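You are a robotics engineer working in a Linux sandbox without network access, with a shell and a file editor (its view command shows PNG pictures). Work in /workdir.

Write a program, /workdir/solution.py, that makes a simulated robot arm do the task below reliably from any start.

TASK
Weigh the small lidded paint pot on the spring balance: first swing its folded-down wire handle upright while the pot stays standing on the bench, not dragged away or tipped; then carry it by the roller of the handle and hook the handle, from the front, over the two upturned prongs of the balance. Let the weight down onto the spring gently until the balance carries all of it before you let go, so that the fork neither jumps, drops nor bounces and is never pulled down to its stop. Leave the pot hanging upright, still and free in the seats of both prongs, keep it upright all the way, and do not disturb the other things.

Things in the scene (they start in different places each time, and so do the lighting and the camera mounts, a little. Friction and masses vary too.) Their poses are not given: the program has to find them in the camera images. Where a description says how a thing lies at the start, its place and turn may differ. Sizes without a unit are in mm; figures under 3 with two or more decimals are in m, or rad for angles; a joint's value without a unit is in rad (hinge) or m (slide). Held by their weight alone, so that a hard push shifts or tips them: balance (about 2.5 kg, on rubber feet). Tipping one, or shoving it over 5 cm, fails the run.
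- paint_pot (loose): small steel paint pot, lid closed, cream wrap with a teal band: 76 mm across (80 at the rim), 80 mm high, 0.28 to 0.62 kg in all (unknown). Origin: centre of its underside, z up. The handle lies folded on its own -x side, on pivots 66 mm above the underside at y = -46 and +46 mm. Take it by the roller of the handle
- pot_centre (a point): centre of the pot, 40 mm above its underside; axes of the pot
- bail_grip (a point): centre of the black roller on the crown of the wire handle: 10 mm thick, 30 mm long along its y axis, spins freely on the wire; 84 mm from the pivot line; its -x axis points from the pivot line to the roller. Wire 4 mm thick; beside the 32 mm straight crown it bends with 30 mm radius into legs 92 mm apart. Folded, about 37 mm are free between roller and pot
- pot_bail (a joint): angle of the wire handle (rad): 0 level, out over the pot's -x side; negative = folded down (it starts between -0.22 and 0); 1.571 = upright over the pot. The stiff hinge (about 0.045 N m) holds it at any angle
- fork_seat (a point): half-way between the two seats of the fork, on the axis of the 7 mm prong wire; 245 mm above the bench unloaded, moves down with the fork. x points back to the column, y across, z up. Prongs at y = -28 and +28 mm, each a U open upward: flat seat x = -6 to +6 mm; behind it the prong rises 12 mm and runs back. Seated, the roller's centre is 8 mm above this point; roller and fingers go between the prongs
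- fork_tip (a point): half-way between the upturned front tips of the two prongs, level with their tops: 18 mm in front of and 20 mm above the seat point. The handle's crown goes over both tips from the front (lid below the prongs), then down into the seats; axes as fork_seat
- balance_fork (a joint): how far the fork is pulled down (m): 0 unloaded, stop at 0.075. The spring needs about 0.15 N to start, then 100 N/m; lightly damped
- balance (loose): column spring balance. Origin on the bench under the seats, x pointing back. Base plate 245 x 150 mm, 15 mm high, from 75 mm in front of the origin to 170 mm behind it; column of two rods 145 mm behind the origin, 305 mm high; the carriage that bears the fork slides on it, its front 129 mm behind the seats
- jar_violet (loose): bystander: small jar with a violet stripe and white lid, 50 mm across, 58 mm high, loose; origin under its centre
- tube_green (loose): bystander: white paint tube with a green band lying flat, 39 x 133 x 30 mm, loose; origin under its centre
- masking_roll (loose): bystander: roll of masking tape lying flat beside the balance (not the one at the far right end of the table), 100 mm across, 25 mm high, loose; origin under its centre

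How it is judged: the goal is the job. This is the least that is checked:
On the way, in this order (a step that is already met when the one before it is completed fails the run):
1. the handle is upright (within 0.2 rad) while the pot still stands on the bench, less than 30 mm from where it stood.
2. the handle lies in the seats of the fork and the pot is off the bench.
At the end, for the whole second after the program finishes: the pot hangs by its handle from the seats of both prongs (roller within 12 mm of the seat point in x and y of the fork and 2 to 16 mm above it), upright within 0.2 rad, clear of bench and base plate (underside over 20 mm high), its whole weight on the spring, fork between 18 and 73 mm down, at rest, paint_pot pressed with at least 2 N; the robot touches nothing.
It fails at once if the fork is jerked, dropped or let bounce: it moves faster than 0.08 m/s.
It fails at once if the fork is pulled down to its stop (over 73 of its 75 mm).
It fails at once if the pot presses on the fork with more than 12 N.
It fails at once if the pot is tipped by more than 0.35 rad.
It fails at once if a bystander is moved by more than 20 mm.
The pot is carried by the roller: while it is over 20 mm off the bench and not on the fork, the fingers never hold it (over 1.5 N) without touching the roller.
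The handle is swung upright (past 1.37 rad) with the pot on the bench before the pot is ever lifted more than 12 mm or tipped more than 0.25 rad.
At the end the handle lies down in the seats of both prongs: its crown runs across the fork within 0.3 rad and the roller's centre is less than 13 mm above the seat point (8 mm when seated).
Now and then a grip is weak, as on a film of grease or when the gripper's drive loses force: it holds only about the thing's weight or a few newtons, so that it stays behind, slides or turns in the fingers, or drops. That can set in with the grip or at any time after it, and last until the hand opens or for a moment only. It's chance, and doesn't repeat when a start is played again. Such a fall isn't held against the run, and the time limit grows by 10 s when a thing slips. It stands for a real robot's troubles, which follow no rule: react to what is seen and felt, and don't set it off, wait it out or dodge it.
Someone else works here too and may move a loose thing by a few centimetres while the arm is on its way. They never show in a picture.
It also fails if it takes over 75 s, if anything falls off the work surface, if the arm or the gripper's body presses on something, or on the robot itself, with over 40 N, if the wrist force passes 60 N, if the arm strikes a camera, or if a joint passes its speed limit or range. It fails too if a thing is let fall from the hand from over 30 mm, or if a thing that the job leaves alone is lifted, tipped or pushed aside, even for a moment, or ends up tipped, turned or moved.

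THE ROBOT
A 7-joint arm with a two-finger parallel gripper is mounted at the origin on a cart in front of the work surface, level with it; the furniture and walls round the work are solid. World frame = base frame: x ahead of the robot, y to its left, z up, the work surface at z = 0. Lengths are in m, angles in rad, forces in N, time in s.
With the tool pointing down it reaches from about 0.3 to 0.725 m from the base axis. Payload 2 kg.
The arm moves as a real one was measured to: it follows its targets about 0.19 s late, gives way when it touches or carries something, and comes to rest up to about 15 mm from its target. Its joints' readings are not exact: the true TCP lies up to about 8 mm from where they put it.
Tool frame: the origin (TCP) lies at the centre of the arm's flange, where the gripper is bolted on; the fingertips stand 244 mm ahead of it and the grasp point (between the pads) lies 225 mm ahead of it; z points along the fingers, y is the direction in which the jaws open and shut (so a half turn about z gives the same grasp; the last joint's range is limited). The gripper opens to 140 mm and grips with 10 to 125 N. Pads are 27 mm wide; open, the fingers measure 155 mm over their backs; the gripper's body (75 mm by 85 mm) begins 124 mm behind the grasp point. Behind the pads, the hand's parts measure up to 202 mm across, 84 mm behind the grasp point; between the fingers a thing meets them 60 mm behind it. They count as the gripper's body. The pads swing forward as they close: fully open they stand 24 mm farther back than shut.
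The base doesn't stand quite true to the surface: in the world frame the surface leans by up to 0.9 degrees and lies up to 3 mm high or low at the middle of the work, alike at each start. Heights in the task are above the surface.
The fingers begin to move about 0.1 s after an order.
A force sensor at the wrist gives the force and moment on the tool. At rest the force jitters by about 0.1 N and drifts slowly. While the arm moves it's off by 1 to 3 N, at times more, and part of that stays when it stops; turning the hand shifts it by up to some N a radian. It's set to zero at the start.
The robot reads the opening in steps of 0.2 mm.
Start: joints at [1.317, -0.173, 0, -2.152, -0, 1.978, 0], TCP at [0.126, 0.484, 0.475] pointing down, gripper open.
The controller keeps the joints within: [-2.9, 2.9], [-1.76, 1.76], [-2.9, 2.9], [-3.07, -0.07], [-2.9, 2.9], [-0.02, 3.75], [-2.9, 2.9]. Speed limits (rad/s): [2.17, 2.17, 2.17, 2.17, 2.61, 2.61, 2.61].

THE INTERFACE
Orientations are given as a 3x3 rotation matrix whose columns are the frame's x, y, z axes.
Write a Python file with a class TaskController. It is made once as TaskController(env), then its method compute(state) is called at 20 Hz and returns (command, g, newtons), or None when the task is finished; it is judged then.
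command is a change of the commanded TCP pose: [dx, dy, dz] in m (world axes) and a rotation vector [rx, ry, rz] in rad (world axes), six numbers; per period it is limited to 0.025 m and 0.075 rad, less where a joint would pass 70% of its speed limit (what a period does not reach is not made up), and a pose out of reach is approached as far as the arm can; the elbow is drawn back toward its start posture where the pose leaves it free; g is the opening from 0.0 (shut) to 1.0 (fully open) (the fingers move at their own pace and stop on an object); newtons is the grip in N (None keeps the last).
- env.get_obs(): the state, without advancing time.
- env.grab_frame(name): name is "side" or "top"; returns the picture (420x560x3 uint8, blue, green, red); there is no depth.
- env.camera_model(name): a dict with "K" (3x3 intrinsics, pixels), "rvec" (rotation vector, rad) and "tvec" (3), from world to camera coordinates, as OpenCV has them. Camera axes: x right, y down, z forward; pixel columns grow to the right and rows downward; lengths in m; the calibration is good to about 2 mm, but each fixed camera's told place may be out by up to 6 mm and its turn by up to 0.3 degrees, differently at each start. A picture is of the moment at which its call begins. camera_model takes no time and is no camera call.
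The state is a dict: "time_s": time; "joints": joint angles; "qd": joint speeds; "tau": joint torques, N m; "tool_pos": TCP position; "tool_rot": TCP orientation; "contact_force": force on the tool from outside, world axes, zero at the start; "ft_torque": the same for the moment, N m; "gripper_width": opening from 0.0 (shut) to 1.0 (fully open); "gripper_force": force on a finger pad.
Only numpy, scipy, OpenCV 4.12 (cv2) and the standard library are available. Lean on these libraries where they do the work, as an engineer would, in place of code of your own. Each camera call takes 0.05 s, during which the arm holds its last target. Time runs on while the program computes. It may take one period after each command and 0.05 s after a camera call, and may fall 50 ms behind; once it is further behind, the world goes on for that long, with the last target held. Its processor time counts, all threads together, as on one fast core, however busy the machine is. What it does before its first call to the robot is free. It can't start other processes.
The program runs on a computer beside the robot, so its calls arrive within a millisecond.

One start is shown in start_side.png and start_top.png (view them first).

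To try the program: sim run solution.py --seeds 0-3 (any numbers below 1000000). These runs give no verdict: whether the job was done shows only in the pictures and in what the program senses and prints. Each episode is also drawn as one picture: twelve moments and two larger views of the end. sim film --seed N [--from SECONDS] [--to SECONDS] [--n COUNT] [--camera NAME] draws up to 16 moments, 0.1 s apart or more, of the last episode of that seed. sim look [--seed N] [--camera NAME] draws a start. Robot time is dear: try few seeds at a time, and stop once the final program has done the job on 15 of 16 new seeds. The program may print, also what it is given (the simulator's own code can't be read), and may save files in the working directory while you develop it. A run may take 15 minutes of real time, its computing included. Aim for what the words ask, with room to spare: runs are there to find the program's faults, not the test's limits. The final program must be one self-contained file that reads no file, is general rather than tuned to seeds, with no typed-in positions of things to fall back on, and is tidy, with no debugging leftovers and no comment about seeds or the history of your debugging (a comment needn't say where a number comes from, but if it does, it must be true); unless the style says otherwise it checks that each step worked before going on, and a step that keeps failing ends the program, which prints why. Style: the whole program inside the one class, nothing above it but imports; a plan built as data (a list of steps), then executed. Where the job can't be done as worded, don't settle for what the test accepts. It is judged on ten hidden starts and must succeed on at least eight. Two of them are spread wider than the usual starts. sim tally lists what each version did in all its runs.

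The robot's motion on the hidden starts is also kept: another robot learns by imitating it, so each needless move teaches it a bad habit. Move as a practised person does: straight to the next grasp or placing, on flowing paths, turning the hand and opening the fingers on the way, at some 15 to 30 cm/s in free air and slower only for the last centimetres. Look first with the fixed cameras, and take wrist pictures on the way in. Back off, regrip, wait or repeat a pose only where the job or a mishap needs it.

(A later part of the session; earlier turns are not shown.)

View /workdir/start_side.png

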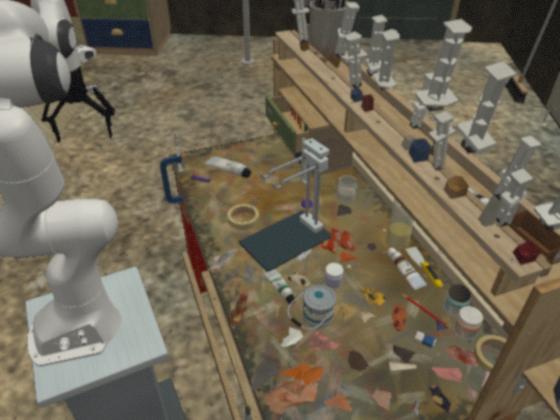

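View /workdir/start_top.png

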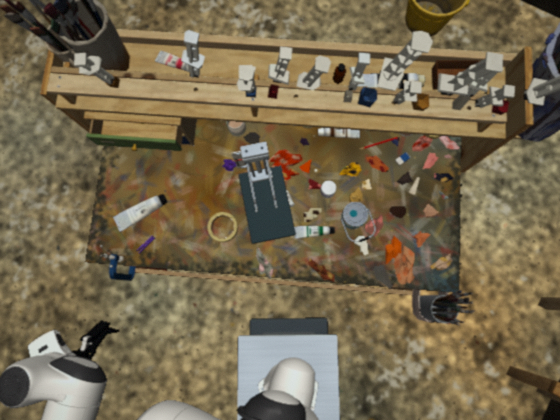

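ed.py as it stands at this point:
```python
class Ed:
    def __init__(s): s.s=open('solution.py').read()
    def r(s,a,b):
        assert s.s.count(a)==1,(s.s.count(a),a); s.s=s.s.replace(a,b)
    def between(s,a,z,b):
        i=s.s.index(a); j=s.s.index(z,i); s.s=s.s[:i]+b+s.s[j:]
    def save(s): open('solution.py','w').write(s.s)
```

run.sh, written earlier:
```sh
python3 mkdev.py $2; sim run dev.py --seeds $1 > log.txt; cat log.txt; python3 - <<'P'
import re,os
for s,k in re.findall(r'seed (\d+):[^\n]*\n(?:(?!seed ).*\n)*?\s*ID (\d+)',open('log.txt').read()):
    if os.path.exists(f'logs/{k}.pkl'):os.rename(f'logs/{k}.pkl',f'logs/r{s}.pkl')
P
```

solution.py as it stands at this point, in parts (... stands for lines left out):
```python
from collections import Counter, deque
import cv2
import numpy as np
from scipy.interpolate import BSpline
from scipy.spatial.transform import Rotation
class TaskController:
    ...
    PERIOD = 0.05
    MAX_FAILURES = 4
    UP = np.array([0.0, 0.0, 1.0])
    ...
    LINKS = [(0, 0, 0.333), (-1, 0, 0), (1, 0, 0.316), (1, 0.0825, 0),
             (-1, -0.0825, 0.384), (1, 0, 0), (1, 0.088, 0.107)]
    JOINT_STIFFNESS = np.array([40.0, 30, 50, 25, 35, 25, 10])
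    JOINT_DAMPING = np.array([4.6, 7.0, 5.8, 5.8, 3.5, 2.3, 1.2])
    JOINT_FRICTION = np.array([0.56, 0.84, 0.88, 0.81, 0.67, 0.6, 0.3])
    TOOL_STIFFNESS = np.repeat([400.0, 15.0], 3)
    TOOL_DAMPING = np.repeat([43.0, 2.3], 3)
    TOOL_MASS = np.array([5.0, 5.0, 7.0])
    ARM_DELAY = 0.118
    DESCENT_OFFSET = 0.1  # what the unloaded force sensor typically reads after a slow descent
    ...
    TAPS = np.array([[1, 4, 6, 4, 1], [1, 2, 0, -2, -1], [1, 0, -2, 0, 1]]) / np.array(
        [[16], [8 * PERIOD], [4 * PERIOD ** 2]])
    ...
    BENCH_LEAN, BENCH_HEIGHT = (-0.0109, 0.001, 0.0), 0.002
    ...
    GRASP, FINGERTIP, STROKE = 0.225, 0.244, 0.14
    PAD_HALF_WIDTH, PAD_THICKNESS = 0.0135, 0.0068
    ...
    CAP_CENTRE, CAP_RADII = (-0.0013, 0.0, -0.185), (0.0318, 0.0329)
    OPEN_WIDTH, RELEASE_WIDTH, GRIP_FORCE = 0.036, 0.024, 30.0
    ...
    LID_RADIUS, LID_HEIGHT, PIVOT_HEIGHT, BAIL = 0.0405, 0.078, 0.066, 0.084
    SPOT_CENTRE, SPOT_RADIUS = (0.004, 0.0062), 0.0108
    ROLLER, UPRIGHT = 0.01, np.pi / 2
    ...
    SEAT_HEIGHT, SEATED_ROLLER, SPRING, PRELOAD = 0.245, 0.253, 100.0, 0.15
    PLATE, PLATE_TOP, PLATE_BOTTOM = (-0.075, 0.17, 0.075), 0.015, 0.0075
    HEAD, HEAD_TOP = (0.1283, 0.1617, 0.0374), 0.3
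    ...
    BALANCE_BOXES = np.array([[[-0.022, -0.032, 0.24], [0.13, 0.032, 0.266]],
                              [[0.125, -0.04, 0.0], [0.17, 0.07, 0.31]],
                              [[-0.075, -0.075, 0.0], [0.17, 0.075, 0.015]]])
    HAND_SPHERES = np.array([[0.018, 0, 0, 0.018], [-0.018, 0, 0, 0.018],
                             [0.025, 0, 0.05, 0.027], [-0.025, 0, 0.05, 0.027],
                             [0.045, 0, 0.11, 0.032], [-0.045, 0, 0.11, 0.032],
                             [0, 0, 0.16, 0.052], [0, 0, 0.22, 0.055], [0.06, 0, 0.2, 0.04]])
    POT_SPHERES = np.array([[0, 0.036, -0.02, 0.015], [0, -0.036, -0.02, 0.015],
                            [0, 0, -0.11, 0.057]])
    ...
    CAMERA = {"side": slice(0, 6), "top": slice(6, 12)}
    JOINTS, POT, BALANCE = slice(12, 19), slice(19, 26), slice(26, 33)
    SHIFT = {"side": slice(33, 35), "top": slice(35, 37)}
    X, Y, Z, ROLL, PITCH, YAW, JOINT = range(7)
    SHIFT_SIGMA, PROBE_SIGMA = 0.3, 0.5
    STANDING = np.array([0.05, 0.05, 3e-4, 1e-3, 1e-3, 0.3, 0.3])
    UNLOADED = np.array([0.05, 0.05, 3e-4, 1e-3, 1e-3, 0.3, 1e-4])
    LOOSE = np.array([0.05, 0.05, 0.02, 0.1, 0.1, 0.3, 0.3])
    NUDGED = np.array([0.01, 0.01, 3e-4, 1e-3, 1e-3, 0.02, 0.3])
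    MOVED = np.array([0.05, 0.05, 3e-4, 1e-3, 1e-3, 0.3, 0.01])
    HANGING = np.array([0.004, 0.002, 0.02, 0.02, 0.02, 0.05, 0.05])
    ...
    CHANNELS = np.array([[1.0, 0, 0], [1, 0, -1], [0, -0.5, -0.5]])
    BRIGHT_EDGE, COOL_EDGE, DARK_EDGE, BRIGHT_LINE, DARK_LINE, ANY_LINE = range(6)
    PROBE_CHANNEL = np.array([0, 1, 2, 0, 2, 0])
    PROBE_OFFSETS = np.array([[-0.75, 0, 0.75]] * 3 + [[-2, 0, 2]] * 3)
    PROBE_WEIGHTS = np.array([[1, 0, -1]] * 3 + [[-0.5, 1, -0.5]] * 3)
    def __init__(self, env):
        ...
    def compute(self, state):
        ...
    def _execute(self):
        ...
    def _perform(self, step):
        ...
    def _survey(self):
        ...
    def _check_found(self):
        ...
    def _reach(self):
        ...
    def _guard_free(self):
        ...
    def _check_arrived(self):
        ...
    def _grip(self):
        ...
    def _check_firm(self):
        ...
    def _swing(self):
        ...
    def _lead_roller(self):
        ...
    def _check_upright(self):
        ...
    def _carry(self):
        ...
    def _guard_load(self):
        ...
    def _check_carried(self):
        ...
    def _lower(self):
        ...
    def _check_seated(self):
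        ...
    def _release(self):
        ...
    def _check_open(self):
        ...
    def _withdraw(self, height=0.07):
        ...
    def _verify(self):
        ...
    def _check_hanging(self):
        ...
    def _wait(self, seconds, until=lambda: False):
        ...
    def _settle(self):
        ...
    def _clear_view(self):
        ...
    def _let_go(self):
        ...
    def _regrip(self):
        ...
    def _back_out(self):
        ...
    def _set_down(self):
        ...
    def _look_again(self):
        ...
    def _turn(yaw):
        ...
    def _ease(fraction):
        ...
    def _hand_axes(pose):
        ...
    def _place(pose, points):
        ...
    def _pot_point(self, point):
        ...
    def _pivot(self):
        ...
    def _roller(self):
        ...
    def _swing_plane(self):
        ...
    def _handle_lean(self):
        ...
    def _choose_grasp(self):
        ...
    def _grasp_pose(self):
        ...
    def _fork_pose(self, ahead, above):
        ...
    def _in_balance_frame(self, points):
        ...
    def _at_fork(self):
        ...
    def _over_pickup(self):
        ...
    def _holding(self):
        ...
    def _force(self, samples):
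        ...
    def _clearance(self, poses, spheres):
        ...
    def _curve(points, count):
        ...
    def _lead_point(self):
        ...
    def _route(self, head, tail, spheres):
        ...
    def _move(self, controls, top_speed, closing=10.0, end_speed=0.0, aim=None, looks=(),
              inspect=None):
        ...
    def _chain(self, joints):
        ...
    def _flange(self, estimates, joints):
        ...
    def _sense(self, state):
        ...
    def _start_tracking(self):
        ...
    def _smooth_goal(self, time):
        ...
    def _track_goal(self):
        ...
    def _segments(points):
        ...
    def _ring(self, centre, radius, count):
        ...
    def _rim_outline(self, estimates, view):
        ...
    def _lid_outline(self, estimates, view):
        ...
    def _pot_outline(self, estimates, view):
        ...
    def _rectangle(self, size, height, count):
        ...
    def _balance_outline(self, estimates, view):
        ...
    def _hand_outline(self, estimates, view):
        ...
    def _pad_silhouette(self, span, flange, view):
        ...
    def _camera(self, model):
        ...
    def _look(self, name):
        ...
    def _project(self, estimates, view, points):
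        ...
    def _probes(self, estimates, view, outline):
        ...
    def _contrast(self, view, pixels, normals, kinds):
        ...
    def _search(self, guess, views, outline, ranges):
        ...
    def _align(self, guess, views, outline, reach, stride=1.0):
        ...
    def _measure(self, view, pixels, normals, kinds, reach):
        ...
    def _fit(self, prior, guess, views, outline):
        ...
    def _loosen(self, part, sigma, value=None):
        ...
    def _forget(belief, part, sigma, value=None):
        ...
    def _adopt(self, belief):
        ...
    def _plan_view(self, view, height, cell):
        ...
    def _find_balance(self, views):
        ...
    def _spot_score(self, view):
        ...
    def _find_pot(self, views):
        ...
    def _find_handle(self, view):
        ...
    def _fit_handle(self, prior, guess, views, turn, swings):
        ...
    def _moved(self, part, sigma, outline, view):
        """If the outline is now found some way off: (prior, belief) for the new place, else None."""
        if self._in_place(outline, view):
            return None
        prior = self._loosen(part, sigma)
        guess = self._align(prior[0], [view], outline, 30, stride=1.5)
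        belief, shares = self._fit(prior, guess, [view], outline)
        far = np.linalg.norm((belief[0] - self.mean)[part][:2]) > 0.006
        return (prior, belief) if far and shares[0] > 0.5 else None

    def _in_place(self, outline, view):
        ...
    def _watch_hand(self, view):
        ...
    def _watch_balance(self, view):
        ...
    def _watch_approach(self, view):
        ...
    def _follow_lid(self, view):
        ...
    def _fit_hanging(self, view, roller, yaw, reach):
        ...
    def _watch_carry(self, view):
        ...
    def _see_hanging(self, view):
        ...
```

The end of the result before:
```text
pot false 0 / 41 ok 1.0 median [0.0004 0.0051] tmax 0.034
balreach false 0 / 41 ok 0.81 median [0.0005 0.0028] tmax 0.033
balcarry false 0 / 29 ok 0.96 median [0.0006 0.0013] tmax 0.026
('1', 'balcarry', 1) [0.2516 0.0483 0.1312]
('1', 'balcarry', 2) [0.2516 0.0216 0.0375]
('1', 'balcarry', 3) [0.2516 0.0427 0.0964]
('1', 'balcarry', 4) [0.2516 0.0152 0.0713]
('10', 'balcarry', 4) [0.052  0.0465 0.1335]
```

```bash
cd /workdir; python3 - <<'E'
from ed import Ed
e=Ed()
e.r('''outline, 30, stride=1.5)
''','''outline, 30, stride=1.5)
        guess = self._fit(prior, guess, [view], outline)[0][0]
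''')
e.save()
E
OMP_NUM_THREADS=1 python3 tmove.py 0 1 10 14 20 21 22 24 25 | head -3
mk(){ cat > $1 <<E
    t0=None
    def tamper(s,r):
        if s.t0 is None and ($2): s.t0=s.now; print('  TAMPER',round(s.now,2),s.hand)
        if s.t0 is not None and s.now-s.t0<$3: return r[0],max(r[1],.0115/.14),r[2]
        return r
E
}
mk tC.txt "s.ph=='swing' and s.hand[2]>.10" 0.2
mk tA.txt "s.ph=='carry' and np.linalg.norm(s.hand[:2]-s.pickup[:2])>.035" 0.25
mk tB.txt "s.ph=='carry' and np.linalg.norm(s._in_balance_frame(s.hand)[:2])<.046" 0.25
mk tL.txt "s.ph=='carry' and s.hand[2]>.155" 0.25
sed -i 's/s._watch_approach=s.blind/s.isblind=True/; s/del s._watch_approach/s.isblind=False/; s/    def blind(s,v): s._watch_hand(v)/    def _watch_approach(s,v): s._watch_hand(v) if s.isblind else super()._watch_approach(v)/' tE.txt
for p in "22 tC" "23 tE" "24 tA" "21 tB" "25 tL"; do set -- $p; sh run.sh $1 $2.txt | grep -v -e ID -e printed -e '1 run'; done
```

```text
pot false 0 / 41 ok 1.0 median [0.0004 0.0051] tmax 0.037
balreach false 0 / 41 ok 0.8 median [0.0005 0.0027] tmax 0.027
balcarry false 0 / 29 ok 0.96 median [0.0006 0.0013] tmax 0.027
seed 22: ran (18.76 s, 0.06 s of it while the program computed)
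  peaks (forces smoothed over 0.04 s; joint_speed as a share of its limit): {'wrist_N': 7.97, 'joint_speed': 0.34}
     0.2 survey (array([ 0.5103, -0.1373, -0.    ,  0.    , -0.    ,  0.1934, -0.2016]), array([ 0.5099,  0.1692, -0.0485]))
     4.2 reach 
     4.5 grip [ 0.0009 -0.0023  0.     -0.    ]
      TAMPER 5.56 [ 0.4392 -0.1526  0.1022]
     5.7 swing ('drag 0.0000', 'up -0.0023 lean -0.955')
    5.7 s: swing failed: the grip is weak
     6.8 grip [-0.0002  0.002   0.     -0.    ]
     8.3 swing ('drag 0.0008', 'up 0.0072 lean 0.023')
     11.9 carry W 6.06 hold 0.0072
     15.1 lower ('W 5.74 seat -0.0004', array([ 0.0002, -0.0005,  0.189 ]), array([ 0.1836, -0.4913,  0.047 ]))
     16.3 release 
     17.0 withdraw 
     17.5 verify [-0.1796 -0.2049  0.4362]
    17.5 s: the pot hangs on the balance
seed 22 drawn, picture: /workdir/pics/film_35_22.png
seed 23: ran (17.06 s, 0.06 s of it while the program computed)
  peaks (forces smoothed over 0.04 s; joint_speed as a share of its limit): {'wrist_N': 6.13, 'joint_speed': 0.32}
     0.2 survey (array([ 0.5159,  0.145 , -0.    , -0.0001, -0.    ,  0.0058, -0.1002]), array([ 0.4936, -0.1167, -0.1468]))
     4.1 reach 
     4.4 grip [-0.0005  0.0031  0.     -0.    ]
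    pot [ 0.4923  0.1685 -0.0001 -0.0001 -0.     -0.1944 -0.1013]
     6.6 swing ('drag 0.0001', 'up 0.0010 lean 0.019')
     10.5 carry W 4.40 hold 0.0010
    bal [ 0.4982 -0.1163  0.     -0.0005 -0.0004 -0.1458  0.    ]
     13.3 lower ('W 4.39 seat -0.0005', array([-0.0001,  0.0003,  0.21  ]), array([ 0.2388,  0.0879, -0.0956]))
     14.6 release 
     15.3 withdraw 
     15.8 verify [-0.1729  0.1255  0.4816]
    15.8 s: the pot hangs on the balance
seed 23 drawn, picture: /workdir/pics/film_36_23.png
seed 24: ran (15.7 s, 0.05 s of it while the program computed)
  peaks (forces smoothed over 0.04 s; joint_speed as a share of its limit): {'wrist_N': 6.79, 'joint_speed': 0.27}
     0.2 survey (array([ 0.4486, -0.2268, -0.0001,  0.    , -0.    , -0.3582, -0.0259]), array([ 0.4871,  0.1097, -0.2098]))
     4.2 reach 
     4.6 grip [ 0.0009  0.0037  0.     -0.    ]
     6.7 swing ('drag 0.0008', 'up 0.0016 lean 0.018')
      TAMPER 7.7 [ 0.4339 -0.1995  0.2446]
     8.1 carry W 0.00 hold 0.0016
    8.1 s: carry failed: the roller slipped out of the fingers
     9.8 survey (array([ 0.4498, -0.2295, -0.0001,  0.    , -0.    , -0.3594,  1.5833]), array([ 0.4887,  0.1079, -0.2105]))
    9.8 s: survey failed: no standing pot is to be seen
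     11.5 survey (array([ 0.4498, -0.2295, -0.0001,  0.    , -0.    , -0.3594,  1.5833]), array([ 0.4887,  0.1079, -0.2105]))
    11.5 s: survey failed: no standing pot is to be seen
     13.2 survey (array([ 0.4498, -0.2295, -0.0001,  0.    , -0.    , -0.3594,  1.5833]), array([ 0.4887,  0.1079, -0.2105]))
    13.2 s: survey failed: no standing pot is to be seen
     14.4 survey (array([ 0.4498, -0.2295, -0.0001,  0.    , -0.    , -0.3594,  1.5833]), array([ 0.4887,  0.1079, -0.2105]))
    14.4 s: survey failed: no standing pot is to be seen
    Giving up: survey keeps failing: no standing pot is to be seen
seed 24 drawn, picture: /workdir/pics/film_37_24.png
seed 21: ran (16.81 s, 0.06 s of it while the program computed)
  peaks (forces smoothed over 0.04 s; joint_speed as a share of its limit): {'wrist_N': 5.75, 'joint_speed': 0.28}
     0.2 survey (array([ 0.52  ,  0.1617, -0.    ,  0.    , -0.    , -0.233 , -0.0592]), array([ 0.5551, -0.1202, -0.196 ]))
     3.2 reach 
     3.6 grip [-0.0004  0.0031  0.     -0.    ]
     5.7 swing ('drag 0.0012', 'up 0.0014 lean 0.010')
      TAMPER 8.31 [ 0.5124 -0.1136  0.2915]
     8.7 carry W 0.00 hold 0.0014
    8.7 s: carry failed: the roller slipped out of the fingers
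     10.8 survey (array([ 0.5206,  0.1586, -0.    ,  0.    , -0.    , -0.2325,  1.5866]), array([ 0.5551, -0.1221, -0.1962]))
    10.8 s: survey failed: no standing pot is to be seen
     12.7 survey (array([ 0.5206,  0.1586, -0.    ,  0.    , -0.    , -0.2325,  1.5866]), array([ 0.5551, -0.1221, -0.1962]))
    12.7 s: survey failed: no standing pot is to be seen
     14.4 survey (array([ 0.5206,  0.1586, -0.    ,  0.    , -0.    , -0.2325,  1.5866]), array([ 0.5551, -0.1221, -0.1962]))
    14.4 s: survey failed: no standing pot is to be seen
     15.5 survey (array([ 0.5206,  0.1586, -0.    ,  0.    , -0.    , -0.2325,  1.5866]), array([ 0.5551, -0.1221, -0.1962]))
    15.5 s: survey failed: no standing pot is to be seen
    Giving up: survey keeps failing: no standing pot is to be seen
seed 21 drawn, picture: /workdir/pics/film_38_21.png
seed 25: ran (20.71 s, 0.06 s of it while the program computed)
  peaks (forces smoothed over 0.04 s; joint_speed as a share of its limit): {'wrist_N': 6.77, 'joint_speed': 0.29}
     0.2 survey (array([ 0.5289,  0.1286,  0.    ,  0.    ,  0.    , -0.0366, -0.1756]), array([ 0.4476, -0.1988,  0.1444]))
     3.3 reach 
     3.7 grip [-0.0001 -0.0004  0.     -0.    ]
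     5.9 swing ('drag 0.0014', 'up -0.0007 lean 0.015')
      TAMPER 6.36 [0.5318 0.1257 0.1584]
     6.5 carry W 0.00 hold -0.0007
    6.5 s: carry failed: the grip is weak
     7.6 survey (array([ 0.527 ,  0.1295, -0.    ,  0.    , -0.    , -0.039 ,  1.7221]), array([ 0.4502, -0.2014,  0.1434]))
     9.1 reach 
     9.4 grip [ 0.0001  0.002   0.     -0.    ]
     10.1 swing ('drag 0.0003', 'up 0.0020 lean 0.015')
     13.9 carry W 4.92 hold 0.0020
     17.0 lower ('W 4.82 seat -0.0005', array([-0.0002, -0.0002,  0.2025]), array([-0.1037, -0.1815,  0.1291]))
     18.3 release 
     18.9 withdraw 
     19.4 verify [0.0065 0.0731 0.5949]
    19.4 s: the pot hangs on the balance
seed 25 drawn, picture: /workdir/pics/film_39_25.png
```

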